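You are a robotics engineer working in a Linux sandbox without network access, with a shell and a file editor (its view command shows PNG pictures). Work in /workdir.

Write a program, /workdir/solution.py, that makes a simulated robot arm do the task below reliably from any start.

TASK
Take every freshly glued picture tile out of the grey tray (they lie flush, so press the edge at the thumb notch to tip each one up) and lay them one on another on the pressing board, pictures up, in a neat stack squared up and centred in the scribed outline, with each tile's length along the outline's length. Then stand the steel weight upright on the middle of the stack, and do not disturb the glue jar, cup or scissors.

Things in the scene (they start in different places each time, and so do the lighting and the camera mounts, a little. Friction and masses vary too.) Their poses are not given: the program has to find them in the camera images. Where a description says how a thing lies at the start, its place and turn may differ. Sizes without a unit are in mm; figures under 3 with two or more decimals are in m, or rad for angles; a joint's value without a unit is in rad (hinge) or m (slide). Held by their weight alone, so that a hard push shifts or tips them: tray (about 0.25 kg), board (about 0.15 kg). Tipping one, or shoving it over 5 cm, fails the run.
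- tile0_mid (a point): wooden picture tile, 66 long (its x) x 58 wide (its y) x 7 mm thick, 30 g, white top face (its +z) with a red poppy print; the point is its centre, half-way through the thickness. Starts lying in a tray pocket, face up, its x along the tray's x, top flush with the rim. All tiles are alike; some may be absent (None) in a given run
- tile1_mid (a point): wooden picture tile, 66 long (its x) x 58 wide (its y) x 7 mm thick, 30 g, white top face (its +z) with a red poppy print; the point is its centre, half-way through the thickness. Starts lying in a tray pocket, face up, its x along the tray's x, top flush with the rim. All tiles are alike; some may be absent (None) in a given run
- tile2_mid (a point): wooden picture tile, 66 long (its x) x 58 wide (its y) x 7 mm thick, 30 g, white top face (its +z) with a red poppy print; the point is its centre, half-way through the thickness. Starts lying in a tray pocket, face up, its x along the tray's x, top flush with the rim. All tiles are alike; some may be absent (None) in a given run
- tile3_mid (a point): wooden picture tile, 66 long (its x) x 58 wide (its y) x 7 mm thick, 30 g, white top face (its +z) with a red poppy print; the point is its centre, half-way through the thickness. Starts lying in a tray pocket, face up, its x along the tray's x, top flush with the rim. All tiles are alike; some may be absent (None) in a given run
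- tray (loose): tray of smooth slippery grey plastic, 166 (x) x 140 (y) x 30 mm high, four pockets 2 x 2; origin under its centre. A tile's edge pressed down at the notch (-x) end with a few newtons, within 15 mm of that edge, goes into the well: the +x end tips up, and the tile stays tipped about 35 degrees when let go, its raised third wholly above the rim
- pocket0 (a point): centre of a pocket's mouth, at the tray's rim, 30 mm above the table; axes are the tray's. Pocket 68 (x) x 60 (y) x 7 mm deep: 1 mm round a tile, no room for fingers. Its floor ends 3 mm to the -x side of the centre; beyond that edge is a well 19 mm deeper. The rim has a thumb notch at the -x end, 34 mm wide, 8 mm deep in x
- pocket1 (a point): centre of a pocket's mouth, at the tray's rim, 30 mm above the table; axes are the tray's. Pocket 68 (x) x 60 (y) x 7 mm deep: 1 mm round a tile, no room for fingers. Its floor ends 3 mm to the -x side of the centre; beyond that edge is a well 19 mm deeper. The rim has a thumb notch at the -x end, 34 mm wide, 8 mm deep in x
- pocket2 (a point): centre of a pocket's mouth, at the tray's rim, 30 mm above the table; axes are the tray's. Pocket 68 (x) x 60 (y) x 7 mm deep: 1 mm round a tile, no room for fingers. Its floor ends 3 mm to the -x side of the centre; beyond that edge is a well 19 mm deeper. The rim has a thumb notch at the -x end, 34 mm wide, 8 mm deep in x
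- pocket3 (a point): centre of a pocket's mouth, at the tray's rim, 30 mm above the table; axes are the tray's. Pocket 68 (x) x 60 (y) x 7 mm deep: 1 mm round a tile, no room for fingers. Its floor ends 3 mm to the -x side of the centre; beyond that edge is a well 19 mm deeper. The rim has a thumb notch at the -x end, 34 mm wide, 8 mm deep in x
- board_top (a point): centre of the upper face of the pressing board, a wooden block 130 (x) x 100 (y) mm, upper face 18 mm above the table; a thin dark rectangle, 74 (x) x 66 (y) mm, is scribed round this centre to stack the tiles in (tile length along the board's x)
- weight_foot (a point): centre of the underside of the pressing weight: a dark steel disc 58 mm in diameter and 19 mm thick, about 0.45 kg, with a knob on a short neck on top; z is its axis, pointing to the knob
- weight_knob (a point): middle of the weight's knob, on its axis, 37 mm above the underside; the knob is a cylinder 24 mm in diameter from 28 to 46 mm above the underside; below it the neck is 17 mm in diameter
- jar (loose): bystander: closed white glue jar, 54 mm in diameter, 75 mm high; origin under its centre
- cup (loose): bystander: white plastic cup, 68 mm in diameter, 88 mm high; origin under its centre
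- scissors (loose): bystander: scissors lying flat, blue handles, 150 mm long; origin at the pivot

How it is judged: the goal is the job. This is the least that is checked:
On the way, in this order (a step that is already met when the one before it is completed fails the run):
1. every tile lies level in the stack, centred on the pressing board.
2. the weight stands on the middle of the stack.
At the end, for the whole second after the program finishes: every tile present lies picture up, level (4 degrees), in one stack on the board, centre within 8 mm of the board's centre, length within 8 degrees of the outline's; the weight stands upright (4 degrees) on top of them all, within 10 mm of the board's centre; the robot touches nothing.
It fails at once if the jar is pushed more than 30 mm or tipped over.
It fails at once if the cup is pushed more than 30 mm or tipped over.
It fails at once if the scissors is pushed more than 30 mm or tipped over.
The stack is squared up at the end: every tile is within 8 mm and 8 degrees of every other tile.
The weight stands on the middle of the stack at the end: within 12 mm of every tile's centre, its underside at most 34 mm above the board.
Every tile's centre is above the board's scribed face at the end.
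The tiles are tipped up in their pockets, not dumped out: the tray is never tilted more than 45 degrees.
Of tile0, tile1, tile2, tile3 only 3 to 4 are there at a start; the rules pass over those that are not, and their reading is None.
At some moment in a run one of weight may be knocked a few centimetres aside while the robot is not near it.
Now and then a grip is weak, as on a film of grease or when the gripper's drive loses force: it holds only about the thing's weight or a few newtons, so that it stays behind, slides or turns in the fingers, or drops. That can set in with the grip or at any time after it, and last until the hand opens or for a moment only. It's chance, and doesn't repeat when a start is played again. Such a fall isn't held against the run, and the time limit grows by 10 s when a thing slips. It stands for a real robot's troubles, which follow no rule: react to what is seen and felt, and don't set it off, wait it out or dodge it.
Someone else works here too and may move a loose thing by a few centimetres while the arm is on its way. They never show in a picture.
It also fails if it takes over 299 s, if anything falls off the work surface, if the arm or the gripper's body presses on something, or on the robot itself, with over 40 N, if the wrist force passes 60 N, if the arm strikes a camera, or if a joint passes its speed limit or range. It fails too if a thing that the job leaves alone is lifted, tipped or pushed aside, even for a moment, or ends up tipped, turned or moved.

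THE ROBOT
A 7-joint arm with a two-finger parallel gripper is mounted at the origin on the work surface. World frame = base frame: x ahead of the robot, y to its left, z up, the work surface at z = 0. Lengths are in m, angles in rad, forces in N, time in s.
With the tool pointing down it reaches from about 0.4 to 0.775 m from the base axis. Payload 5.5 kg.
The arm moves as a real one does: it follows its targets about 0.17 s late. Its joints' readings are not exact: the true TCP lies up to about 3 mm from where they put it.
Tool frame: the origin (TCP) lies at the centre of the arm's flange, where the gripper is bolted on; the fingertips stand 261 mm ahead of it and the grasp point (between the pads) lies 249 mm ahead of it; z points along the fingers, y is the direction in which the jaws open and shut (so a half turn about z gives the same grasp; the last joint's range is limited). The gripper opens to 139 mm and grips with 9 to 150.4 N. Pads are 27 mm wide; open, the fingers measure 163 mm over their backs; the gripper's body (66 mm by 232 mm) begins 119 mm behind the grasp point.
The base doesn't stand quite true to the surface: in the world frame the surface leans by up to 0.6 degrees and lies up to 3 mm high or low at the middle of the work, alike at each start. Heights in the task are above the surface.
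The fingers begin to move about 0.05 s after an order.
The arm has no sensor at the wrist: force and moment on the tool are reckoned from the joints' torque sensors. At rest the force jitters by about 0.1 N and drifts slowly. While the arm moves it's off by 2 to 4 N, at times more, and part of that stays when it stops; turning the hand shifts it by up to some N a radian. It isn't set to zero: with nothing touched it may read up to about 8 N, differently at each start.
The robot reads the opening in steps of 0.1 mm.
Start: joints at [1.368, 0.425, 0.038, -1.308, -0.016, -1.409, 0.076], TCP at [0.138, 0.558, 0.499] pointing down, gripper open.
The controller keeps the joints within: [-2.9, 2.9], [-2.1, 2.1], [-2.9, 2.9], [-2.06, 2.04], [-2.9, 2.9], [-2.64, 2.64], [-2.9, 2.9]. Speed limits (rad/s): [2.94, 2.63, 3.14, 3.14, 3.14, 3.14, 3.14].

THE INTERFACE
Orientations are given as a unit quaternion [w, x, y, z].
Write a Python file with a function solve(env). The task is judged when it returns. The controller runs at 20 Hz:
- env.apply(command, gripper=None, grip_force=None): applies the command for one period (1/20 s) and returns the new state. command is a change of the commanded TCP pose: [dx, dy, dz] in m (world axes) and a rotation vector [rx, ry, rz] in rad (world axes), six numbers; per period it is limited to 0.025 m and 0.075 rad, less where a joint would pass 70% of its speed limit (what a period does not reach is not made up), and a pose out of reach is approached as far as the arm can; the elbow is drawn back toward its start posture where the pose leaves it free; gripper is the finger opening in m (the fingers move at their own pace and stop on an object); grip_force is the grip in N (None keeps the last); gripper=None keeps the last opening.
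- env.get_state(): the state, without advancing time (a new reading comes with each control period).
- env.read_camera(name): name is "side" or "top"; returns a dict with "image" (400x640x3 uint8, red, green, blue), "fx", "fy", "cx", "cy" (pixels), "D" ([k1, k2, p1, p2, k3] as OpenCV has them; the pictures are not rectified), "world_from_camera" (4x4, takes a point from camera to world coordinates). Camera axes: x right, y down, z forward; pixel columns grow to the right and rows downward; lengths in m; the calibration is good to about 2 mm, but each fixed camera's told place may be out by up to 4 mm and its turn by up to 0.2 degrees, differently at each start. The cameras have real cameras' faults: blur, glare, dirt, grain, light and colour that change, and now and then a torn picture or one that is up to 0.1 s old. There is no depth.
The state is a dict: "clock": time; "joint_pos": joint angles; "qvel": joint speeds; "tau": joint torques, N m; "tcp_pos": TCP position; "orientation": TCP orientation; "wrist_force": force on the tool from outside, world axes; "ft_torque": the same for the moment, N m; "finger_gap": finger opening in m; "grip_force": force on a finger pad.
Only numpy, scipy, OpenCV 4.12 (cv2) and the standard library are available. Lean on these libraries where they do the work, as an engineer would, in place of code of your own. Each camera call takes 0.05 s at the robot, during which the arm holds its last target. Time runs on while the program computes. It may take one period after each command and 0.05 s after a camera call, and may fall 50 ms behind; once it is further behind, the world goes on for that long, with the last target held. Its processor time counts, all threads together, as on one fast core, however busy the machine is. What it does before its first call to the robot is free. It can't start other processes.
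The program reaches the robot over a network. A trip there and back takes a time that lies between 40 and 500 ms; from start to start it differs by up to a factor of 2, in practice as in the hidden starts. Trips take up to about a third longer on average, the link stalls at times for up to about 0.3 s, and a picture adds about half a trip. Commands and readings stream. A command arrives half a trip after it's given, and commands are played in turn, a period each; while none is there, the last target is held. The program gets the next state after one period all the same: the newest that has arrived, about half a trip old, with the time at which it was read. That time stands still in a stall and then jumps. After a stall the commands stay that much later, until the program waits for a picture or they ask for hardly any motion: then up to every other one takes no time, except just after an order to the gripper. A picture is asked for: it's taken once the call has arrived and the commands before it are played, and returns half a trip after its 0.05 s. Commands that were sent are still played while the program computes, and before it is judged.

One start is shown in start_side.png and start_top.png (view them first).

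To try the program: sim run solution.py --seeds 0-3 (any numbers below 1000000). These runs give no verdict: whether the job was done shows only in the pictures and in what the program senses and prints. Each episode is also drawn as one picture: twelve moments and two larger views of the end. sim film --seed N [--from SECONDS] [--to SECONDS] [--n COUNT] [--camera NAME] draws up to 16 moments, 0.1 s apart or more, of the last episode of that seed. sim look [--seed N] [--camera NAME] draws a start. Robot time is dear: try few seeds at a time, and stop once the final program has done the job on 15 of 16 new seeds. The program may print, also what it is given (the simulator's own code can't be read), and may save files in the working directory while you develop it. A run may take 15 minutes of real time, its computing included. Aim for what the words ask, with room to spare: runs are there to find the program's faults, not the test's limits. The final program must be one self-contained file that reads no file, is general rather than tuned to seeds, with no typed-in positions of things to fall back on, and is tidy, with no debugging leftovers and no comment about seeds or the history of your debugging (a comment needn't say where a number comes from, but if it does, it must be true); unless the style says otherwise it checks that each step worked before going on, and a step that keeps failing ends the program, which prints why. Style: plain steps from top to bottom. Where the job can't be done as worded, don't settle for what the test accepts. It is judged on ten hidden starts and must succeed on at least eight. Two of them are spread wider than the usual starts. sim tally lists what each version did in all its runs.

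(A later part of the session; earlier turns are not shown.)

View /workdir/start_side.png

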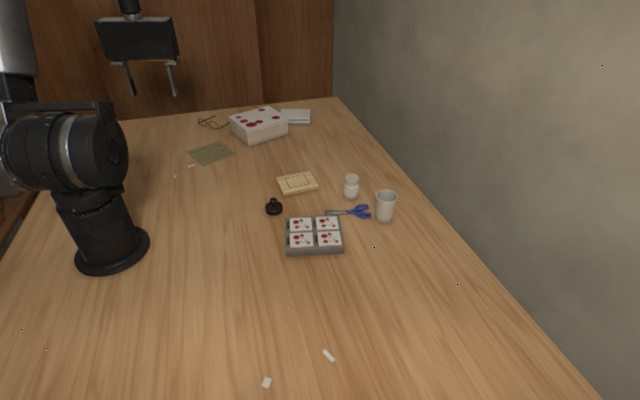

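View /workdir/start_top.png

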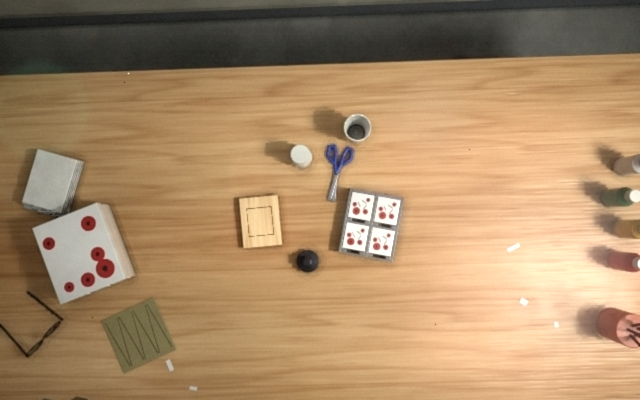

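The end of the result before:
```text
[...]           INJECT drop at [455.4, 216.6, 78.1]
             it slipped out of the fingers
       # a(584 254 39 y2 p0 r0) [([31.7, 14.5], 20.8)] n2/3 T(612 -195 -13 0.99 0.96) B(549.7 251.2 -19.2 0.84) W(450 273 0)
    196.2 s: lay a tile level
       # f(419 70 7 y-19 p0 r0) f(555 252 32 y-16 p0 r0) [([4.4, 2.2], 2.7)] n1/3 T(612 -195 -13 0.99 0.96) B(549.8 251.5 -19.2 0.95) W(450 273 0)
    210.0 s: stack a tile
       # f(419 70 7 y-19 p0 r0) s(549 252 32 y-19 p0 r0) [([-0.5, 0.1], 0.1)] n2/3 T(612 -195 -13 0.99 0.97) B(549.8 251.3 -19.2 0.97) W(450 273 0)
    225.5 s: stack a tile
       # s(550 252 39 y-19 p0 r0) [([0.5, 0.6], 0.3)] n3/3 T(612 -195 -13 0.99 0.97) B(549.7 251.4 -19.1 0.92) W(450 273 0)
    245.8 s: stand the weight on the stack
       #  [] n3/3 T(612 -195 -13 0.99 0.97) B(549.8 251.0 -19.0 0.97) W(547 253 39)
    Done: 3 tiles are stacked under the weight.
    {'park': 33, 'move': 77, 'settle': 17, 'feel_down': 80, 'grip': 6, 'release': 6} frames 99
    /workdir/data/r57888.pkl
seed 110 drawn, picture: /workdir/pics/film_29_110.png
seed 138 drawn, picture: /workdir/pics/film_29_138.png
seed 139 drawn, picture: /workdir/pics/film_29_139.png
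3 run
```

```bash
cd /workdir; cat solution.py | sed -n 1,480p
```

```bash
cd /workdir; cat solution.py | sed -n '481,$p'; awk 'length>110{print FILENAME":"FNR": "length}' solution.py
```

```text
"""Take the picture tiles out of the tray, stack them on the board and stand the weight on them.

Every tile takes three steps: one finger tips it up; it is lifted out by its raised end and laid
level on a free spot of the table; there it is gripped afresh, at its middle, and stacked.
Both cameras look after every step, and what they show decides the next one, so a slip or a
moved thing is dealt with by the same steps.  Lengths are in m, angles in rad.
"""
from collections import Counter, deque, namedtuple

import cv2
import numpy as np
from scipy import ndimage
from scipy.optimize import least_squares
from scipy.spatial.transform import Rotation

cv2.setNumThreads(1)
DEG = np.pi / 180
UP = np.array([0.0, 0.0, 1.0])

# The things: half length and half width, heights.
TILE, TILE_THICK = np.array([0.033, 0.029]), 0.007
POPPIES = [(-0.0142, 0.0105, 0.0088), (0.0017, 0.0174, 0.0049),      # x, y, radius on a tile
           (-0.0122, -0.0124, 0.0059), (0.0186, -0.0146, 0.0042)]
STEMS = [((-0.002, 0.002), (0.009, 0.009)), ((-0.005, -0.006), (0.007, -0.013)),     # their ends
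         ((0.009, -0.012), (0.015, 0.0))]
TRAY, TRAY_TOP = np.array([0.083, 0.070]), 0.030
POCKETS = np.array([(x, y) for x in (-0.036, 0.044) for y in (-0.034, 0.034)])
TIPPED_SHIFT, TIPPED_PITCH = -0.008, -37 * DEG      # a tipped tile's face, from its pocket's centre
BOARD, BOARD_TOP = np.array([0.065, 0.050]), 0.018
OUTLINE = np.array([0.037, 0.033])
WEIGHT_PARTS = [(0.029, 0.0, 0.019), (0.0085, 0.019, 0.028), (0.012, 0.028, 0.046)]  # radius, z, z
WEIGHT_RADIUS, WEIGHT_TOP, KNOB_WIDTH = 0.029, 0.046, 0.024

# The robot.
FINGER_LENGTH, FINGER_THICK, PAD_WIDTH = 0.261, 0.012, 0.027
GRIP_FORCE = 15.0       # N; so light that a held thing gives way before the wrist is overloaded
TOUCH_FORCE = 8.0       # N
BUMP_FORCE = 16.0       # N
TOUCH_LEAD = 0.0015     # the arm is stiff: each mm commanded past a contact adds nearly 30 N
BACK_OFF = 0.0018
PARK = np.array([0.33, 0.05, 0.20])     # fingertips here leave both cameras a clear view
SAFE_HEIGHT = 0.11      # above the tallest bystander

# The search in the pictures.
CELL = 0.0025
WORK_CENTRE, WORK_HALF = np.array([0.56, 0.0]), np.array([0.26, 0.44])

# What counts as done.
STACK_TOLERANCE, TURN_TOLERANCE, WEIGHT_TOLERANCE = 0.0035, 3 * DEG, 0.007
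LEVEL_TOLERANCE = 9 * DEG
TRIES = 6               # of one step at one height of the stack


class Retry(Exception):
    """A step went wrong: look again and carry on from what is seen."""


class GiveUp(Exception):
    """The job cannot be finished."""


# ------------------------------------------------------------------------------------ geometry

class Pose(namedtuple("Pose", "x y z yaw pitch roll", defaults=(0.0, 0.0, 0.0))):
    """Centre of a thing's upper face and its turn."""

    @property
    def xy(self):
        return np.array([self.x, self.y])

    @property
    def rotation(self):
        return Rotation.from_euler("ZYX", self[3:])

    @property
    def tilt(self):
        return np.arccos(np.cos(self.pitch) * np.cos(self.roll))

    def place(self, points):
        """World coordinates of points given in the thing's frame."""
        return points @ self.rotation.as_matrix().T + self[:3]

    def distance(self, xy, half):
        """How far points lie outside a rectangle round this pose (negative inside)."""
        beyond = np.abs(turned(xy - self.xy, -self.yaw)) - half
        return np.linalg.norm(np.maximum(beyond, 0), axis=-1) + np.minimum(beyond.max(axis=-1), 0)


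def turned(xy, yaw):
    c, s = np.cos(yaw), np.sin(yaw)
    return np.asarray(xy) @ np.array([[c, s], [-s, c]])


def half_turn(angle):
    """The same line's direction, between -90 and 90 degrees."""
    return (angle + np.pi / 2) % np.pi - np.pi / 2


def grid(half, cell=CELL):
    """Points (rows along y, columns along x) that cover a rectangle round the origin."""
    nx, ny = np.ceil(np.asarray(half) / cell).astype(int)
    x, y = np.meshgrid(np.arange(-nx, nx + 1) * cell, np.arange(-ny, ny + 1) * cell)
    return np.stack([x, y, np.zeros_like(x)], axis=-1)


def box_corners(low, high):
    return np.array(np.meshgrid(*zip(low, high))).reshape(3, -1).T


def hand_rotation(yaw, lean=0.0, spin=0.0):
    """Fingers down, jaws across the heading `yaw`; `lean` tips the wrist along the heading."""
    return Rotation.from_euler("ZYZ", [yaw, lean, spin]) * Rotation.from_euler("x", np.pi)


class Correction:
    """A small error that varies over the table, interpolated between the places it was measured."""

    def __init__(self, default):
        self.default, self.samples = default, []

    def note(self, xy, value):
        self.samples = [s for s in self.samples if np.linalg.norm(s[0] - xy) > 0.03]
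        self.samples.append((np.array(xy), value))

    def gaps(self, xy):
        return np.array([np.linalg.norm(place - xy) for place, _ in self.samples])

    def at(self, xy):
        if not self.samples:
            return self.default
        weights = 1 / (self.gaps(xy) ** 2 + 0.02 ** 2)
        return np.average([value for _, value in self.samples], axis=0, weights=weights)


# -------------------------------------------------------------------------------------- vision

# A flat picture to look for: square arrays over grid(), and the layer of a View it is compared to.
Pattern = namedtuple("Pattern", "layer points values mask")


def blur(image, sigma):
    return cv2.GaussianBlur(np.float32(image), (0, 0), sigma)


def local_contrast(image):
    """Lines and edges, whatever the light."""
    around = blur(image, 2.5)
    return 30 * np.tanh(6 * (blur(image, 0.7) - around) / (around + 3))


def standardised(values):
    values = values - values.mean()
    return values / (np.linalg.norm(values) + 1e-6)


class View:
    """The mean of some frames of one camera.  `shift` makes it agree with the other camera."""

    def __init__(self, frames, shift):
        camera = frames[0]
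        self.shift = shift
        self.position = camera["world_from_camera"][:3, 3]
        self.rotation = camera["world_from_camera"][:3, :3]
        self.matrix = np.array([[camera["fx"], 0, camera["cx"]], [0, camera["fy"], camera["cy"]],
                                [0, 0, 1]])
        image = np.mean([frame["image"] for frame in frames], axis=0, dtype=np.float32)
        image = cv2.undistort(image, self.matrix, np.asarray(camera["D"], float))
        red, green, blue = cv2.split(image)
        self.layers = {"print": blur((green + blue) / 2, 0.5),
                       "edges": local_contrast((red + green) / 2),
                       "light": blur(red, 0.5),
                       "shade": 30 * np.log(blur(np.maximum(red, blue), 0.5) + 10)}

    def pixels(self, points):
        flat = points.reshape(-1, 3)
        flat = flat + np.append(self.shift.at(flat[:, :2].mean(axis=0)), 0)
        rays = (flat - self.position) @ (self.rotation @ self.matrix.T)
        return (rays[:, :2] / rays[:, 2:]).reshape(points.shape[:-1] + (2,))

    def sample(self, layer, points):
        pixels = np.moveaxis(self.pixels(points), -1, 0)[::-1]
        return ndimage.map_coordinates(self.layers[layer], pixels, float, order=1, mode="nearest")

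    def along_ray(self, points, z):
        """Where points would be if they looked the same from this camera but lay at height z."""
        rays = np.asarray(points) - self.position
        return self.position + rays * (z - self.position[2]) / rays[..., 2:]

    def at_height(self, pose, z):
        return Pose(*self.along_ray(pose[:3], z)[:2], z, *pose[3:])

    def blank(self, corners):
        """Wipe out the edges where a convex body stands in the way."""
        hull = cv2.convexHull(np.int32(np.round(self.pixels(corners))))
        cv2.fillConvexPoly(self.layers["edges"], hull, 0)

    def search(self, pattern, centre, half, z, yaws, count=1):
        """The `count` level poses in a rectangle at height z that match a pattern best."""
        size = len(pattern.values)
        points = grid(np.asarray(half) + CELL * (size // 2)) + [*centre, z]
        plan = self.sample(pattern.layer, points)
        plan = np.float32(plan - plan.mean())
        scores = []
        for yaw in yaws:
            turn = cv2.getRotationMatrix2D((size // 2, size // 2), -yaw / DEG, 1)
            values, mask = (cv2.warpAffine(np.float32(a), turn, (size, size))
                            for a in (pattern.values, pattern.mask))
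            mask = mask > 0.5
            kernel = np.zeros_like(values)
            kernel[mask] = standardised(values[mask])
            total, squares = (cv2.filter2D(a, -1, np.float32(mask)) for a in (plan, plan ** 2))
            spread = np.maximum(squares - total ** 2 / mask.sum(), 0) + 0.05 * mask.sum()
            scores.append(cv2.filter2D(plan, -1, kernel) / np.sqrt(spread))
        inner = np.s_[size // 2:-(size // 2), size // 2:-(size // 2)]
        best, which, points = np.max(scores, 0)[inner], np.argmax(scores, 0)[inner], points[inner]
        peaks = np.argwhere(best == ndimage.maximum_filter(best, round(0.04 / CELL) + 1))
        peaks = sorted(map(tuple, peaks), key=lambda peak: -best[peak])[:count]
        return [(best[peak], Pose(*points[peak], yaws[which[peak]])) for peak in peaks]

    def mismatch(self, pattern, pose):
        seen = self.sample(pattern.layer, pose.place(pattern.points[pattern.mask]))
        return standardised(seen) - standardised(pattern.values[pattern.mask])

    def match(self, pattern, pose):
        """Correlation of the picture with a pattern at a pose."""
        mismatch = self.mismatch(pattern, pose)
        return 1 - max(mismatch @ mismatch, 1e-9) / 2

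    def cut_out(self, layer, pose, half, holes=(), hole_half=None):
        """A thing and its close surroundings as a pattern, less the parts that will change."""
        points = grid([np.linalg.norm(half + 0.01)] * 2)
        mask = np.all(np.abs(points[..., :2]) <= half + 0.01, axis=-1)
        for hole in holes:
            mask &= np.any(np.abs(points[..., :2] - hole) > hole_half, axis=-1)
        return Pattern(layer, points, self.sample(layer, pose.place(points)), mask)


def fit(patterns, pose, free):
    """Refine the named parts of a pose until each view in `patterns` matches its pattern best."""
    index = [Pose._fields.index(name) for name in free.split()]
    unit = np.array([0.001, 0.001, 0.001, 0.03, 0.03, 0.03])[index]

    def changed(step):
        values = np.array(pose)
        values[index] += step * unit
        return Pose(*values)

    def mismatch(step):
        return np.concatenate([view.mismatch(pattern, changed(step)) for view, pattern in patterns.items()])

    return changed(least_squares(mismatch, np.zeros(len(index)), ftol=1e-4, max_nfev=25).x)


def follow(patterns, pose):
    """Where a thing that was at `pose` is now, and how well it matches there."""
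    yaws = pose.yaw + np.arange(-24, 25, 4) * DEG
    guesses = [view.search(pattern, pose.xy, (0.08, 0.08), pose.z, yaws)[0][1]
               for view, pattern in patterns.items()]
    found = [fit(patterns, guess, "x y yaw") for guess in [pose] + guesses]
    matches = [np.mean([view.match(pattern, new) for view, pattern in patterns.items()]) for new in found]
    return found[np.argmax(matches)], max(matches)


def tile_pattern():
    points = grid([np.linalg.norm(TILE)] * 2)
    values = np.ones(points.shape[:2])
    for x, y, radius in POPPIES:
        values -= 0.5 + 0.5 * np.tanh((radius - np.linalg.norm(points - [x, y, 0], axis=-1)) / 0.0025)
    for ends in STEMS:
        gaps = np.linalg.norm(points[..., None, :2] - np.linspace(*ends, 12), axis=-1).min(axis=-1)
        values -= 0.3 * np.exp(-(gaps / 0.0025) ** 2)
    return Pattern("print", points, values, np.all(np.abs(points[..., :2]) < TILE - 0.0025, axis=-1))


def tipped_pattern():
    """A tipped tile darkens towards the well and has the grey tray round it."""
    _, points, values, _ = tile_pattern()
    x, y = points[..., 0], points[..., 1]
    edge = Pose(0, 0, 0).distance(points[..., :2], TILE)
    inside = 0.5 - 0.5 * np.tanh(edge / 0.002)
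    face = np.interp(x, [-0.03, 0.015], [0.5, 1]) * (0.2 + 0.8 * values)
    return Pattern("print", points, inside * face + (1 - inside) * 0.45,
                   (edge < 0.005) & (x > -0.024) & (y < 0.024))


def board_pattern():
    points = grid([np.linalg.norm(BOARD + 0.006)] * 2)
    edge, line = (Pose(0, 0, 0).distance(points[..., :2], half) for half in (BOARD, OUTLINE))
    halo = np.exp(-((edge - 0.002) / 0.003) ** 2)
    picture = 140 - 12 * np.tanh(edge / 0.0015) - 15 * halo - 45 * np.exp(-(line / 0.0018) ** 2)
    return Pattern("edges", points, local_contrast(picture), edge < 0.006)


def weight_pattern(view, foot, margin=0.012):
    """The weight's dark silhouette as one camera sees it, cast on the plane it stands on."""
    points = grid([0.1, 0.1])
    silhouette = np.zeros(points.shape[:2], np.uint8)
    angles = np.linspace(0, 2 * np.pi, 32)
    for radius, *heights in WEIGHT_PARTS:
        rims = np.array([[radius * np.cos(a), radius * np.sin(a), z] for a in angles for z in heights])
        cells = (view.along_ray(rims + foot[:3], foot.z)[:, :2] - foot.xy - points[0, 0, :2]) / CELL
        cv2.fillConvexPoly(silhouette, cv2.convexHull(np.int32(cells * 16)), 255, shift=4)
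    mask = ndimage.distance_transform_edt(silhouette == 0) * CELL < margin
    return Pattern("shade", points, -blur(silhouette / 255, 1.0) ** 2, mask)


TILE_PATTERN, TIPPED_PATTERN, BOARD_PATTERN = tile_pattern(), tipped_pattern(), board_pattern()

# `state` is one of "pocket", "askew" (tipped, or anywhere it cannot be stacked from), "flat", "stacked".
Tile = namedtuple("Tile", "pose state")


class Scene:
    """Where the things are, in the top camera's coordinates with heights above the table."""

    def __init__(self, env):
        self.env = env
        self.shifts = {"top": Correction(np.zeros(2)), "side": Correction(np.zeros(2))}
        self.tiles, self.count, self.stacked, self.weight = [], 0, 0, None

    def photograph(self, name, count=2):
        """Take `count` frames, or more if they are dark."""
        frames = []
        while len(frames) < count or (len(frames) < 3 * count and sum(f["image"].mean() for f in frames) < 25 * count):
            frames.append(self.env.read_camera(name))
        return View(frames, self.shifts[name])

    def survey(self):
        """The first look: count the tiles and learn what tray and board look like."""
        self.top, self.side = self.photograph("top", 4), self.photograph("side", 3)
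        poses = [fit({self.top: TILE_PATTERN}, pose, "x y yaw") for pose in self.tile_candidates()]
        poses = [pose for pose in poses if self.top.match(TILE_PATTERN, pose) > 0.75]
        if len(poses) not in (3, 4):
            raise Retry(f"{len(poses)} tiles are seen, not 3 or 4")
        yaw = np.angle(sum(np.exp(1j * pose.yaw) for pose in poses))
        places = turned([pose.xy for pose in poses], -yaw)
        centre = (places.min(axis=0) + places.max(axis=0)) / 2 - POCKETS.mean(axis=0)
        self.tray = Pose(*turned(centre, yaw), TRAY_TOP, yaw)
        for pose in poses:
            self.align_side(pose)

        found = self.top.search(BOARD_PATTERN, WORK_CENTRE, WORK_HALF, BOARD_TOP,
                                np.arange(-90, 90, 5) * DEG, count=8)
        found = [pose for _, pose in found if self.tray.distance(pose.xy, TRAY) > 0.04]
        if found:
            self.board = fit({self.top: BOARD_PATTERN}, found[0], "x y yaw")
        if not found or self.top.match(BOARD_PATTERN, self.board) < 0.55:
            raise Retry("the board is not seen")
        self.tray_patterns = [view.cut_out("light", self.tray, TRAY, POCKETS, TILE + 0.003)
                              for view in self.views]
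        self.board_pattern = self.top.cut_out("edges", self.board, BOARD, [(0, 0)], OUTLINE + 0.008)
        self.find_weight()
        self.find_tiles([])

    def look(self):
        self.top, self.side = self.photograph("top"), self.photograph("side")
        tray, match = follow(dict(zip(self.views, self.tray_patterns)), self.tray)
        if match > 0.55:
            self.tray = tray
        guesses = self.tile_candidates()
        for guess in guesses:       # a tile dropped across the board's edge must not pass for that edge
            if self.top.match(TILE_PATTERN, guess) > 0.68 and np.linalg.norm(guess.xy - self.board.xy) > 0.01:
                self.top.blank(guess.place(box_corners([*-TILE - 0.008, 0], [*TILE + 0.008, 0])))
        board, match = follow({self.top: self.board_pattern}, self.board)
        if match < 0.4:
            raise Retry("the board is not seen")
        self.board = board
        self.find_tiles(guesses)
        self.find_weight()

    def align_side(self, pose):
        """Make the side camera agree with the top one at a tile whose height is known."""
        _, seen = self.side.search(TILE_PATTERN, pose.xy, (0.025, 0.025), pose.z, [pose.yaw])[0]
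        seen = fit({self.side: TILE_PATTERN}, seen, "x y")
        if self.side.match(TILE_PATTERN, seen) > 0.7:
            shift = self.shifts["side"]
            shift.note(pose.xy, shift.at(pose.xy) + seen.xy - pose.xy)

    def tile_candidates(self):
        found = self.top.search(TILE_PATTERN, WORK_CENTRE, WORK_HALF, TRAY_TOP,
                                np.arange(-180, 180, 10) * DEG, count=7)
        return [pose for score, pose in found if score > 0.55]

    def tile_in_pocket(self, xy):
        """The tile that lies flush or stands tipped in the pocket at xy, if any."""
        flush = Pose(*xy, TRAY_TOP, self.tray.yaw)
        pose = fit(dict.fromkeys(self.views, TILE_PATTERN), flush, "x y")
        top, side = (view.match(TILE_PATTERN, pose) for view in self.views)
        if np.linalg.norm(pose.xy - xy) < 0.006 and (top > 0.92 or (top + side > 1.4 and side > 0.5)):
            return Tile(pose, "pocket")
        tipped = Pose(*flush.place(np.array([TIPPED_SHIFT, 0, -0.001])), flush.yaw, TIPPED_PITCH)
        pose = fit(dict.fromkeys(self.views, TIPPED_PATTERN), tipped, "x y")
        top, side = (view.match(TIPPED_PATTERN, pose) for view in self.views)
        if np.linalg.norm(pose.xy - tipped.xy) < 0.006 and (top > 0.78 or side > 0.66):
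            return Tile(pose, "askew")
        return None

    def measure_tile(self, guess):
        """A tile's whole pose from both cameras, or None if it is no tile."""
        guess = fit({self.top: TILE_PATTERN}, guess, "x y yaw")
        if self.top.match(TILE_PATTERN, guess) < 0.64:
            return None
        starts = [self.top.at_height(guess, z)._replace(pitch=pitch * DEG, roll=roll * DEG)
                  for z in np.arange(0.002, 0.06, 0.004)
                  for pitch, roll in ((0, 0), (-25, 0), (25, 0), (0, -25), (0, 25))]
        start = max(starts, key=lambda pose: self.side.match(TILE_PATTERN, pose))
        pose = fit(dict.fromkeys(self.views, TILE_PATTERN), start, "x y z yaw pitch roll")
        top, side = (view.match(TILE_PATTERN, pose) for view in self.views)
        if min(top, side) > 0.55 and top + side > 1.45:
            return pose
        if self.top.match(TILE_PATTERN, guess) > 0.82:      # hidden from the side: take it as level
            return self.top.at_height(guess, self.height_near(guess.xy[None], 0) + TILE_THICK)
        return None

    def level_tile(self, pose, z):
        """The exact pose of a tile known to lie level with its face at height z."""
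        return fit({self.top: TILE_PATTERN}, Pose(*self.top.along_ray(pose[:3], z), pose.yaw), "x y yaw")

    def find_tiles(self, guesses):
        """Sort the tiles in sight by how they lie.  Those out of sight are in the stack."""
        pockets = self.tray.xy + turned(POCKETS, self.tray.yaw)
        tiles = list(filter(None, map(self.tile_in_pocket, pockets)))
        guesses = [guess for guess in guesses
                   if all(np.linalg.norm(guess.xy - tile.pose.xy) > 0.02 for tile in tiles)]
        on_board = []
        for pose in filter(None, map(self.measure_tile, guesses)):
            if pose.tilt > LEVEL_TOLERANCE:
                tiles.append(Tile(pose, "askew"))
            elif self.board.distance(pose.xy, BOARD) < 0:
                on_board.append(pose)
            elif self.tray.distance(pose.xy, TRAY) < 0:
                tiles.append(Tile(self.level_tile(pose, TRAY_TOP + TILE_THICK), "askew"))
            else:
                tiles.append(Tile(self.level_tile(pose, TILE_THICK), "flat"))
        self.count = self.count or len(tiles)
        self.stacked = max(self.count - len(tiles) - bool(on_board), 0)
        if on_board:
            pose = self.level_tile(max(on_board, key=lambda pose: pose.z), self.stack_top + TILE_THICK)
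            off = np.linalg.norm(pose.xy - self.board.xy)
            if off < STACK_TOLERANCE and abs(half_turn(pose.yaw - self.board.yaw)) < TURN_TOLERANCE:
                tiles.append(Tile(pose, "stacked"))
                self.stacked += 1
                self.align_side(pose)
            else:       # one that fell on the stack is taken off, to see that those below are in place
                tiles.append(Tile(pose, "askew" if self.stacked and off > 0.012 else "flat"))
        self.tiles = tiles

    def weight_candidates(self):
        """Either camera may spot the weight, standing on the table, the board or the stack."""
        foot = self.weight
        if foot and foot.z == 0 and self.side.match(weight_pattern(self.side, foot), foot) > 0.85:
            return [foot]
        feet = []
        for view in self.views:
            pattern = weight_pattern(view, Pose(*WORK_CENTRE, 0))
            for _, guess in view.search(pattern, WORK_CENTRE, WORK_HALF, 0, [0], count=2):
                for z in {0, BOARD_TOP, self.stack_top}:
                    foot = view.at_height(guess, z)
                    if z == 0 or self.board.distance(foot.xy, BOARD) < 0.01:
                        feet.append(fit({view: weight_pattern(view, foot)}, foot, "x y"))
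        return feet

    def find_weight(self):
        def matches(foot):
            return [view.match(weight_pattern(view, foot), foot) for view in self.views]

        foot = max(self.weight_candidates(), key=lambda foot: sum(matches(foot)))
        clear = [view for view, match in zip(self.views, matches(foot)) if match > 0.7]
        if not clear:
            raise Retry("the weight is not seen")
        # A narrow margin keeps the weight's own shadow from pulling the fit aside.
        self.weight = fit({view: weight_pattern(view, foot, 0.004) for view in clear}, foot, "x y")

    @property
    def views(self):
        return self.top, self.side

    @property
    def stack_top(self):
        return BOARD_TOP + self.stacked * TILE_THICK
```

```text

    def obstacles(self, weight=True):
        """Pose (with the height as z) and half sizes of tray, board, stack and weight."""
        things = [(self.tray, TRAY), (self.board, BOARD), (self.board._replace(z=self.stack_top), TILE + 0.004)]
        if weight:
            things.append((self.weight._replace(z=self.weight.z + WEIGHT_TOP), np.full(2, WEIGHT_RADIUS)))
        return things

    def height_near(self, points, margin, weight=True):
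        """The top of the tallest obstacle within `margin` of any of the points."""
        return max([0.0] + [pose.z for pose, half in self.obstacles(weight)
                            if pose.distance(points, half).min() < margin])

    def free_spot(self):
        """A bare place on the table within easy reach, near the way from tray to board."""
        spots = grid((0.07, 0.33), 0.01).reshape(-1, 3)[:, :2] + [0.44, 0]
        spots = spots[np.linalg.norm(spots, axis=1) > 0.42]
        things = self.obstacles() + [(tile.pose, TILE) for tile in self.tiles]
        things.append((self.weight, np.full(2, 0.05)))      # it may get knocked aside
        room = np.min([pose.distance(spots, half) for pose, half in things], axis=0)
        way = sum(np.linalg.norm(spots - pose.xy, axis=1) for pose in (self.tray, self.board))
        return spots[np.argmax(np.minimum(room, 0.11) - 0.08 * way - 0.1 * spots[:, 0])]


# ----------------------------------------------------------------------------------------- arm

class Arm:
    """Moves the point midway between the fingertips, in the robot's coordinates."""

    def __init__(self, env):
        self.env, self.state = env, env.get_state()
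        self.tip, self.rotation = self.measured()
        self.idle_force = self.force
        self.held = None        # the finger gap while something is held

    @property
    def force(self):
        return self.state["wrist_force"][2]

    def measured(self):
        rotation = Rotation.from_quat(np.roll(self.state["orientation"], -1))
        return self.state["tcp_pos"] + rotation.apply(FINGER_LENGTH * UP), rotation

    def step(self, tip=None, rotation=None, opening=None):
        """One control period."""
        tip = self.tip if tip is None else tip
        rotation = self.rotation if rotation is None else rotation
        shift = tip - self.tip - rotation.apply(FINGER_LENGTH * UP) + self.rotation.apply(FINGER_LENGTH * UP)
        command = np.concatenate([shift, (rotation * self.rotation.inv()).as_rotvec()])
        self.state = self.env.apply(command, opening, None if opening is None else GRIP_FORCE)
        self.tip, self.rotation = tip, rotation
        if self.held and self.state["finger_gap"] < self.held - 0.007:
            self.held = None
            raise Retry("it slipped out of the fingers")

    def move(self, tip, rotation=None, speed=0.28, via=None):
        """Glide to a pose at a mean `speed`, straight or in a curve that bends towards `via`."""
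        start, first, tip = self.tip, self.rotation, np.asarray(tip, float)
        via = (start + tip) / 2 if via is None else via
        turn = np.zeros(3) if rotation is None else (rotation * first.inv()).as_rotvec()
        swing = np.linalg.norm((Rotation.from_rotvec(turn) * first).apply(UP) - first.apply(UP))
        length = np.linalg.norm(via - start) + np.linalg.norm(tip - via) + FINGER_LENGTH * swing
        seconds = max(length / speed, 2 * np.sqrt(length), np.linalg.norm(turn) / 0.85, 0.1)
        for u in (1 - np.cos(np.linspace(0, np.pi, int(seconds * 20) + 2)[1:])) / 2:
            self.step((1 - u) ** 2 * start + 2 * u * (1 - u) * via + u ** 2 * tip,
                      Rotation.from_rotvec(u * turn) * first)

    def move_to_height(self, z, speed=0.15):
        self.move([*self.tip[:2], z], speed=speed)

    def wait_until_steady(self, read, tolerance, ready=lambda: True):
        """Wait, 1.5 s at most, until `ready` holds and a reading has stopped changing."""
        history = []
        for _ in range(120):
            self.step()
            history.append((self.state["clock"], read()))
            now, value = history[-1]
            older = [v for t, v in history if t <= now - 0.095]
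            steady = older and np.linalg.norm(value - older[-1]) < tolerance
            if (ready() or now - history[0][0] > 1.5) and steady:
                break

    def settle(self, tolerance=0.0005):
        """Wait for the arm to arrive, and make up for motion that the controller left out."""
        def arrived():
            tip, rotation = self.measured()
            if self.force - self.idle_force > BUMP_FORCE:
                self.move_to_height(tip[2] + 0.005)
                raise Retry("the hand has bumped into something")
            return np.linalg.norm(tip - self.tip) < 0.0015 and (rotation * self.rotation.inv()).magnitude() < 0.01

        for _ in range(3):
            self.wait_until_steady(lambda: self.measured()[0], tolerance, arrived)
            if arrived():
                return
            target = self.tip, self.rotation
            self.tip, self.rotation = self.measured()
            self.move(*target)
        raise Retry("the arm does not get there")

    def feel_down(self, lowest, lead=TOUCH_LEAD):
        """Creep down to a touch and back off a little; returns the touch's height or None.

        The target never leads the last reading by more than `lead`, which bounds the force
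        however late the readings come.
        """
        self.settle(0.0002)
        lag = self.measured()[0][2] - self.tip[2]
        lag -= np.clip(lag, -0.0007, 0.0007)        # this much is only the joints' friction
        untouched = self.force
        for _ in range(400):
            z = self.measured()[0][2] - lag
            if self.force - untouched > TOUCH_FORCE:
                self.step(np.append(self.tip[:2], z + BACK_OFF))
                self.wait_until_steady(lambda: self.measured()[0], 0.0005, lambda: self.force < untouched + 3)
                return z
            if z < lowest + 0.0008:
                return None
            self.step(np.append(self.tip[:2], min(max(z - lead, lowest), self.tip[2])))
        raise Retry("the hand is stuck on its way down")

    def grip(self, narrowest, widest):
        """Close on something whose width lies in the given range."""
        before = self.state["finger_gap"]
        self.step(opening=narrowest - 0.012)
        self.wait_until_steady(lambda: self.state["finger_gap"], 0.0003,
                               lambda: self.state["finger_gap"] < min(before - 0.002, widest))
        gap = self.state["finger_gap"]
        if not narrowest < gap < widest:
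            raise Retry(f"the fingers closed to {gap * 1000:.0f} mm")
        self.held = gap

    def release(self):
        gap, self.held = self.state["finger_gap"], None
        self.step(opening=gap + 0.018)
        self.wait_until_steady(lambda: self.state["finger_gap"], 0.002,
                               lambda: self.state["finger_gap"] > gap + 0.012)

    def park(self):
        if self.tip[2] < SAFE_HEIGHT:
            self.move_to_height(SAFE_HEIGHT, 0.25)
        self.move(PARK, hand_rotation(0))
        self.idle_force = self.force

    def finger_boxes(self):
        """Corners of each finger and of what they hold, as bodies that can block the view."""
        inner = self.state["finger_gap"] / 2
        boxes = [((-0.02, side * (inner - 0.006), -0.14), (0.02, side * (inner + 0.02), 0.008))
                 for side in (-1, 1)]
        if self.held:
            boxes.append(((-0.04, -0.036, -0.03), (0.04, 0.036, 0.03 if self.held < 0.04 else 0.008)))
        return [self.tip + self.rotation.apply(box_corners(*box)) for box in boxes]


# ------------------------------------------------------------------------------------- the job

class Job:
    def __init__(self, env):
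        self.arm, self.scene = Arm(env), Scene(env)
        self.table = Correction(0.0)            # the table's height as the arm feels it
        self.offset = Correction(np.zeros(2))   # from the camera's x, y to the arm's
        self.released = None                    # where the arm let go of a tile since the last look
        self.nudged = None                      # the tray, and the grip in it, since the last look
        self.insets = deque([0.014, 0.010, 0.018])      # how far from a tile's edge to press
        self.pressed = False                    # a press has been made and no tile lifted out since
        self.stack_seen = False                 # the whole stack was seen squared before the weight hid it

    def for_arm(self, xy, z):
        return np.append(xy + self.offset.at(xy), z + self.table.at(xy))

    def doubt(self, xy):
        """How far the table's height may be off here."""
        return min([0.009, *(0.0012 + 0.018 * self.table.gaps(xy))])

    def look(self, first=False):
        self.arm.park()
        for tries_left in (2, 1, 0):
            try:
                self.scene.survey() if first else self.scene.look()
                break
            except Retry as why:
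                if not tries_left:
                    raise GiveUp(why)
        self.learn_offset()

    def correct_offset(self, xy, yaw, offset):
        """Adopt that part of a measured offset which lies along jaws that had the heading `yaw`."""
        jaws, known = turned([0, 1], yaw), self.offset.at(xy)
        if abs((offset - known) @ jaws) < 0.012:
            self.offset.note(xy, known + ((offset - known) @ jaws) * jaws)

    def learn_offset(self):
        """The jaws centre what they close on, so where it is seen next shows the camera's error."""
        if self.released:
            for pose, state in self.scene.tiles:
                if state in ("flat", "stacked") and np.linalg.norm(self.released.xy - pose.xy) < 0.025 \
                        and abs(half_turn(pose.yaw - self.released.yaw)) < 4 * DEG:
                    self.correct_offset(pose.xy, self.released.yaw, self.released.xy - pose.xy)
        if self.nudged:
            (tray, seen, gripped), now = self.nudged, self.scene.tray
            seen_now = now.xy + turned(seen - tray.xy, now.yaw - tray.yaw)
            self.correct_offset(now.xy, tray.yaw, gripped - seen_now)
        self.released = self.nudged = None

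    def glance(self, pose, half):
        """Where a thing under the hand is now, by the side camera; `pose` itself if it has not moved."""
        self.arm.settle(0.002)
        level = Pose(*pose[:4])
        pattern = self.scene.side.cut_out("edges", level, half)
        for _ in range(2):
            view = self.scene.photograph("side", 1)
            for corners in self.arm.finger_boxes():
                view.blank(corners - (self.for_arm(pose.xy, 0) - [*pose.xy, 0]))
            found, match = follow({view: pattern}, level)
            if np.linalg.norm(found.xy - pose.xy) < 0.004 or match < view.match(pattern, level) + 0.1:
                return pose
        return found

    def approach(self, tip, rotation, opening, thing, half):
        """Bring the open hand over a thing and make sure that it is still there."""
        self.arm.step(opening=opening)
        self.arm.move([*tip[:2], max(tip[2], SAFE_HEIGHT)], rotation)
        if tip[2] < SAFE_HEIGHT:
            self.arm.move(tip)
        if self.glance(thing, half) is not thing:
            raise Retry("it has been moved")

    def feel_for(self, xy, z, start, overrun=0.002):
        """Lower the hand to `start` above height z, then feel for a surface expected at z."""
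        expected, doubt = self.for_arm(xy, z)[2], self.doubt(xy)
        self.arm.move_to_height(expected + start + doubt)
        touch = self.arm.feel_down(expected - doubt - overrun)
        if touch is not None and abs(touch - expected) < doubt + 0.001:
            self.table.note(xy, touch - z)
        return None if touch is None else touch - expected

    def carry(self, xy, rotation, hang, clearance):
        """Lift a held thing that reaches `hang` below the fingertips and take it, low, to above xy."""
        start, goal = self.arm.tip[:2], self.for_arm(xy, 0)[:2]
        far = max(start, goal, key=lambda point: point[0])
        via = np.array([min(start[0], goal[0]), far[1]])      # keep to the robot's side of the table
        u = np.linspace(0, 1, 30)[:, None]
        path = (1 - u) ** 2 * start + 2 * u * (1 - u) * via + u ** 2 * goal
        has_weight = self.arm.held < 2 * KNOB_WIDTH
        height = max(self.scene.height_near(path, 0.06, not has_weight), 0.015) + clearance + hang
        z = max(self.for_arm(point, height)[2] for point in (start, goal))
        self.arm.move_to_height(max(z, self.arm.tip[2] + 0.005), 0.08)
        self.arm.settle(0.002)
        self.arm.move([*goal, self.arm.tip[2]], rotation, 0.2, np.append(via, self.arm.tip[2]))

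    def carry_to_board(self, hang, clearance, grip=Pose(0, 0, 0)):
        """Bring a thing, held at `grip` in its own frame, over the board's middle, wherever that is by then."""
        def hand_over(board):
            yaw = half_turn(board.yaw + grip.yaw)
            return board.xy + turned(grip.xy, yaw - grip.yaw), hand_rotation(yaw)

        self.carry(*hand_over(self.scene.board), hang, clearance)
        board = self.scene.board = self.glance(self.scene.board, BOARD)
        xy, rotation = hand_over(board)
        self.arm.move([*self.for_arm(xy, 0)[:2], self.arm.tip[2]], rotation)
        return board

    def feel_tray(self):
        """Touch the cross between the pockets to learn the height of the rim."""
        tray = self.scene.tray
        self.approach(self.for_arm(tray.xy, 0.08), hand_rotation(tray.yaw), 0.002, tray, TRAY)
        if self.feel_for(tray.xy, TRAY_TOP, 0.0) is None:
            raise Retry("the tray is not felt")
        self.arm.move_to_height(SAFE_HEIGHT)

    def tip_up(self, tile):
        """Press a tile's notch end with one finger; the lean keeps the other one clear of everything."""
        if self.doubt(self.scene.tray.xy) > 0.003:
            self.feel_tray()
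        if self.pressed:        # the last press did not work: try further in or out
            self.insets.rotate(-1)
        opening, lean = 0.12, 15 * DEG
        spot = tile.xy + turned([self.insets[0] - TILE[0], 0], tile.yaw)
        side = 1 if np.arctan2(tile.y, tile.x) > tile.yaw else -1
        rotation = hand_rotation(tile.yaw, lean, side * np.pi / 2)
        rim = self.for_arm(spot, TRAY_TOP) - rotation.apply([0, side * (opening / 2 + FINGER_THICK), 0])
        self.pressed = False
        self.approach(rim + 0.035 * UP, rotation, opening, self.scene.tray, TRAY)
        self.arm.move(rim + 0.0005 * UP)
        self.arm.feel_down(rim[2] - 0.016, lead=0.002)
        self.pressed = True

    def choose_grip(self, tile):
        """Heading, centre, fingertip height and width for the best grip from above on a tile's sides."""
        options = []
        for quarter in (0, 1):
            reach, width = TILE[quarter], 2 * TILE[1 - quarter]
            along, across = tile.rotation.apply([(1, 0, 0), (0, 1, 0)] if quarter == 0 else [(0, 1, 0), (1, 0, 0)])
            yaw = half_turn(np.arctan2(across[1], across[0]) + np.pi / 2)
            pads = grid((PAD_WIDTH / 2, 0.01), 0.005).reshape(-1, 3)[:, :2]
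            pads = turned(np.concatenate([pads + [0, side * (width / 2 + 0.011)] for side in (-1, 1)]), yaw)
            for shift in np.arange(-0.024, 0.025, 0.002):
                centre = tile[:3] + shift * along
                floor = self.scene.height_near(centre[:2] + pads, 0.003)
                ends = np.clip(shift + np.array([-1, 1]) * PAD_WIDTH / 2 / np.hypot(*along[:2]), -reach, reach)
                depth = tile.z + max(ends * along[2]) - floor
                merit = min(depth, 0.018) - 0.1 * abs(shift) - 0.05 * abs(across[2]) - 0.001 * quarter
                options.append((merit, yaw, centre[:2], max(floor, centre[2] - 0.016), floor, width))
        return max(options, key=lambda option: option[0])[1:]

    def pick_tile(self, tile):
        """Grip a tile; returns the hand's place and heading, and the tile's corners in the hand's frame."""
        yaw, xy, z, floor, width = self.choose_grip(tile)
        level = tile.tilt < LEVEL_TOLERANCE
        if level:
            z = max(z, tile.z - TILE_THICK)
        rotation, opening = hand_rotation(yaw), width + (0.018 if self.offset.samples else 0.026)
        self.approach(self.for_arm(xy, tile.z + 0.06), rotation, opening, tile, TILE)
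        doubt = self.doubt(xy)
        start = z + (TILE_THICK if level else 0.004)
        if z < floor + 0.001 and floor != TRAY_TOP and doubt > 0.002:      # the tray has holes
            self.feel_for(xy, floor, start - floor)
        else:
            z = max(z, floor + doubt - 0.001)
            self.arm.move_to_height(self.for_arm(xy, start + doubt)[2])
            self.arm.feel_down(self.for_arm(xy, z + 0.0005)[2])
        self.arm.grip(width - 0.004, width + 0.006)
        if tile.pitch == TIPPED_PITCH:
            self.nudged = self.scene.tray, xy, self.arm.tip[:2]
        corners = tile.place(box_corners([*-TILE, -TILE_THICK], [*TILE, 0]))
        return Pose(*xy, z, yaw), rotation.inv().apply(corners - [*xy, z + 0.001])

    def lay_down(self, tile):
        """Lift out a tipped or stray tile and lay it on the table, the hand leaning to level it."""
        spot = self.scene.free_spot()
        hand, corners = self.pick_tile(tile)
        self.pressed = False
        normal = tile.rotation.apply(UP)
        slope = np.arctan2(-normal[:2] @ turned([1, 0], hand.yaw), normal[2])
        heading = half_turn(self.scene.board.yaw)
        rotation = hand_rotation(heading, np.clip(slope - 12 * DEG, 0, 25 * DEG))
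        xy = spot - rotation.apply(corners.mean(axis=0))[:2]
        self.carry(xy, rotation, corners[:, 2].max(), 0.01)
        # The fingers stay a tile's thickness up, in case it has slipped and lies under them.
        finger = PAD_WIDTH / 2 * abs(rotation.apply([1, 0, 0])[2]) + TILE_THICK
        z = max(-rotation.apply(corners)[:, 2].min(), finger) + self.doubt(xy)
        self.arm.move(self.for_arm(xy, z), speed=0.08)
        self.arm.settle(0.002)
        self.arm.release()
        self.released = Pose(*self.for_arm(spot, 0), heading)

    def stack(self, tile):
        """Take a level tile by its middle and set it on the stack, feeling for the touch."""
        hand, _ = self.pick_tile(tile)
        grip = Pose(*turned(hand.xy - tile.xy, -tile.yaw), 0, hand.yaw - tile.yaw)
        board = self.carry_to_board(0.001, 0.012, grip)
        if self.feel_for(board.xy, self.scene.stack_top + 0.001, TILE_THICK, overrun=TILE_THICK) is None:
            raise Retry("the stack is not felt")
        self.arm.release()
        self.released = Pose(*self.arm.tip, board.yaw + grip.yaw)

    def move_weight(self, onto_stack):
        """Take the weight by its knob and stand it on the stack, or else out of the way."""
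        scene, opening = self.scene, 0.048
        foot, yaw = scene.weight, half_turn(scene.board.yaw)
        doubt = self.doubt(foot.xy)
        fingers = foot.xy + turned(grid((PAD_WIDTH / 2, opening / 2 + FINGER_THICK), 0.005)[..., :2], yaw)
        hang = max(0.024, scene.height_near(fingers, 0.005, weight=False) - foot.z + 0.004)
        clearance = WEIGHT_TOP - hang - 0.005       # so little that it cannot slip out over the stack
        self.approach(self.for_arm(foot.xy, foot.z + WEIGHT_TOP + 0.04), hand_rotation(yaw), opening,
                      foot._replace(z=foot.z + 0.015), np.full(2, WEIGHT_RADIUS))
        grip = self.for_arm(foot.xy, foot.z + hang)
        self.arm.move(grip + (doubt if onto_stack else 0.02) * UP)      # on the board it may lie tilted
        self.arm.feel_down(grip[2])
        self.arm.grip(KNOB_WIDTH - 0.004, KNOB_WIDTH + 0.01)
        if onto_stack:
            xy, z = self.carry_to_board(hang, clearance).xy, scene.stack_top
        else:
            xy, z = scene.free_spot(), 0
            self.carry(xy, hand_rotation(yaw), hang, clearance)
        if self.feel_for(xy, z + hang, 0.004, overrun=0.01) is None:
            raise Retry("nothing is felt under the weight")
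        self.arm.release()

    def next_step(self):
        """The name and action of the step that is due, or None when the job is done."""
        scene = self.scene
        loose = [tile for tile in scene.tiles if tile.state != "stacked"]
        if scene.board.distance(scene.weight.xy, BOARD) < WEIGHT_RADIUS - 0.008:
            if not loose and self.stack_seen and np.isclose(scene.weight.z, scene.stack_top) \
                    and np.linalg.norm(scene.weight.xy - scene.board.xy) < WEIGHT_TOLERANCE:
                return None
            return "take the weight off the board", lambda: self.move_weight(onto_stack=False)
        self.stack_seen = bool(scene.tiles) and not loose
        if self.stack_seen:
            return "stand the weight on the stack", lambda: self.move_weight(onto_stack=True)
        if not loose:
            return "find the tiles", lambda: None
        # Tiles that are out of their pockets come first, the uppermost of them before the others.
        pose, state = min(loose, key=lambda tile: (tile.state == "pocket", -round(tile.pose.z, 3), tile.pose.x))
        if state == "pocket":
            return "tip up a tile", lambda: self.tip_up(pose)
        if state == "askew":
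            return "lay a tile level", lambda: self.lay_down(pose)
        return "stack a tile", lambda: self.stack(pose)

    def run(self):
        tries = Counter()
        self.look(first=True)
        while step := self.next_step():
            name, action = step
            tries[name, self.scene.stacked] += 1
            if tries[name, self.scene.stacked] > TRIES:
                raise GiveUp(f"could not {name} in {TRIES} tries")
            print(f"{self.arm.state['clock']:5.1f} s: {name}")
            try:
                action()
            except Retry as why:
                print(f"         {why}")
                self.arm.release()
            self.look()


def solve(env):
    job = Job(env)
    try:
        job.run()
        print(f"Done: {job.scene.count} tiles are stacked under the weight.")
    except GiveUp as why:
        print(f"Stopped: {why}.")
solution.py:324: 119
solution.py:484: 112
solution.py:570: 114
solution.py:732: 112
solution.py:773: 115
solution.py:780: 111
solution.py:875: 112
```

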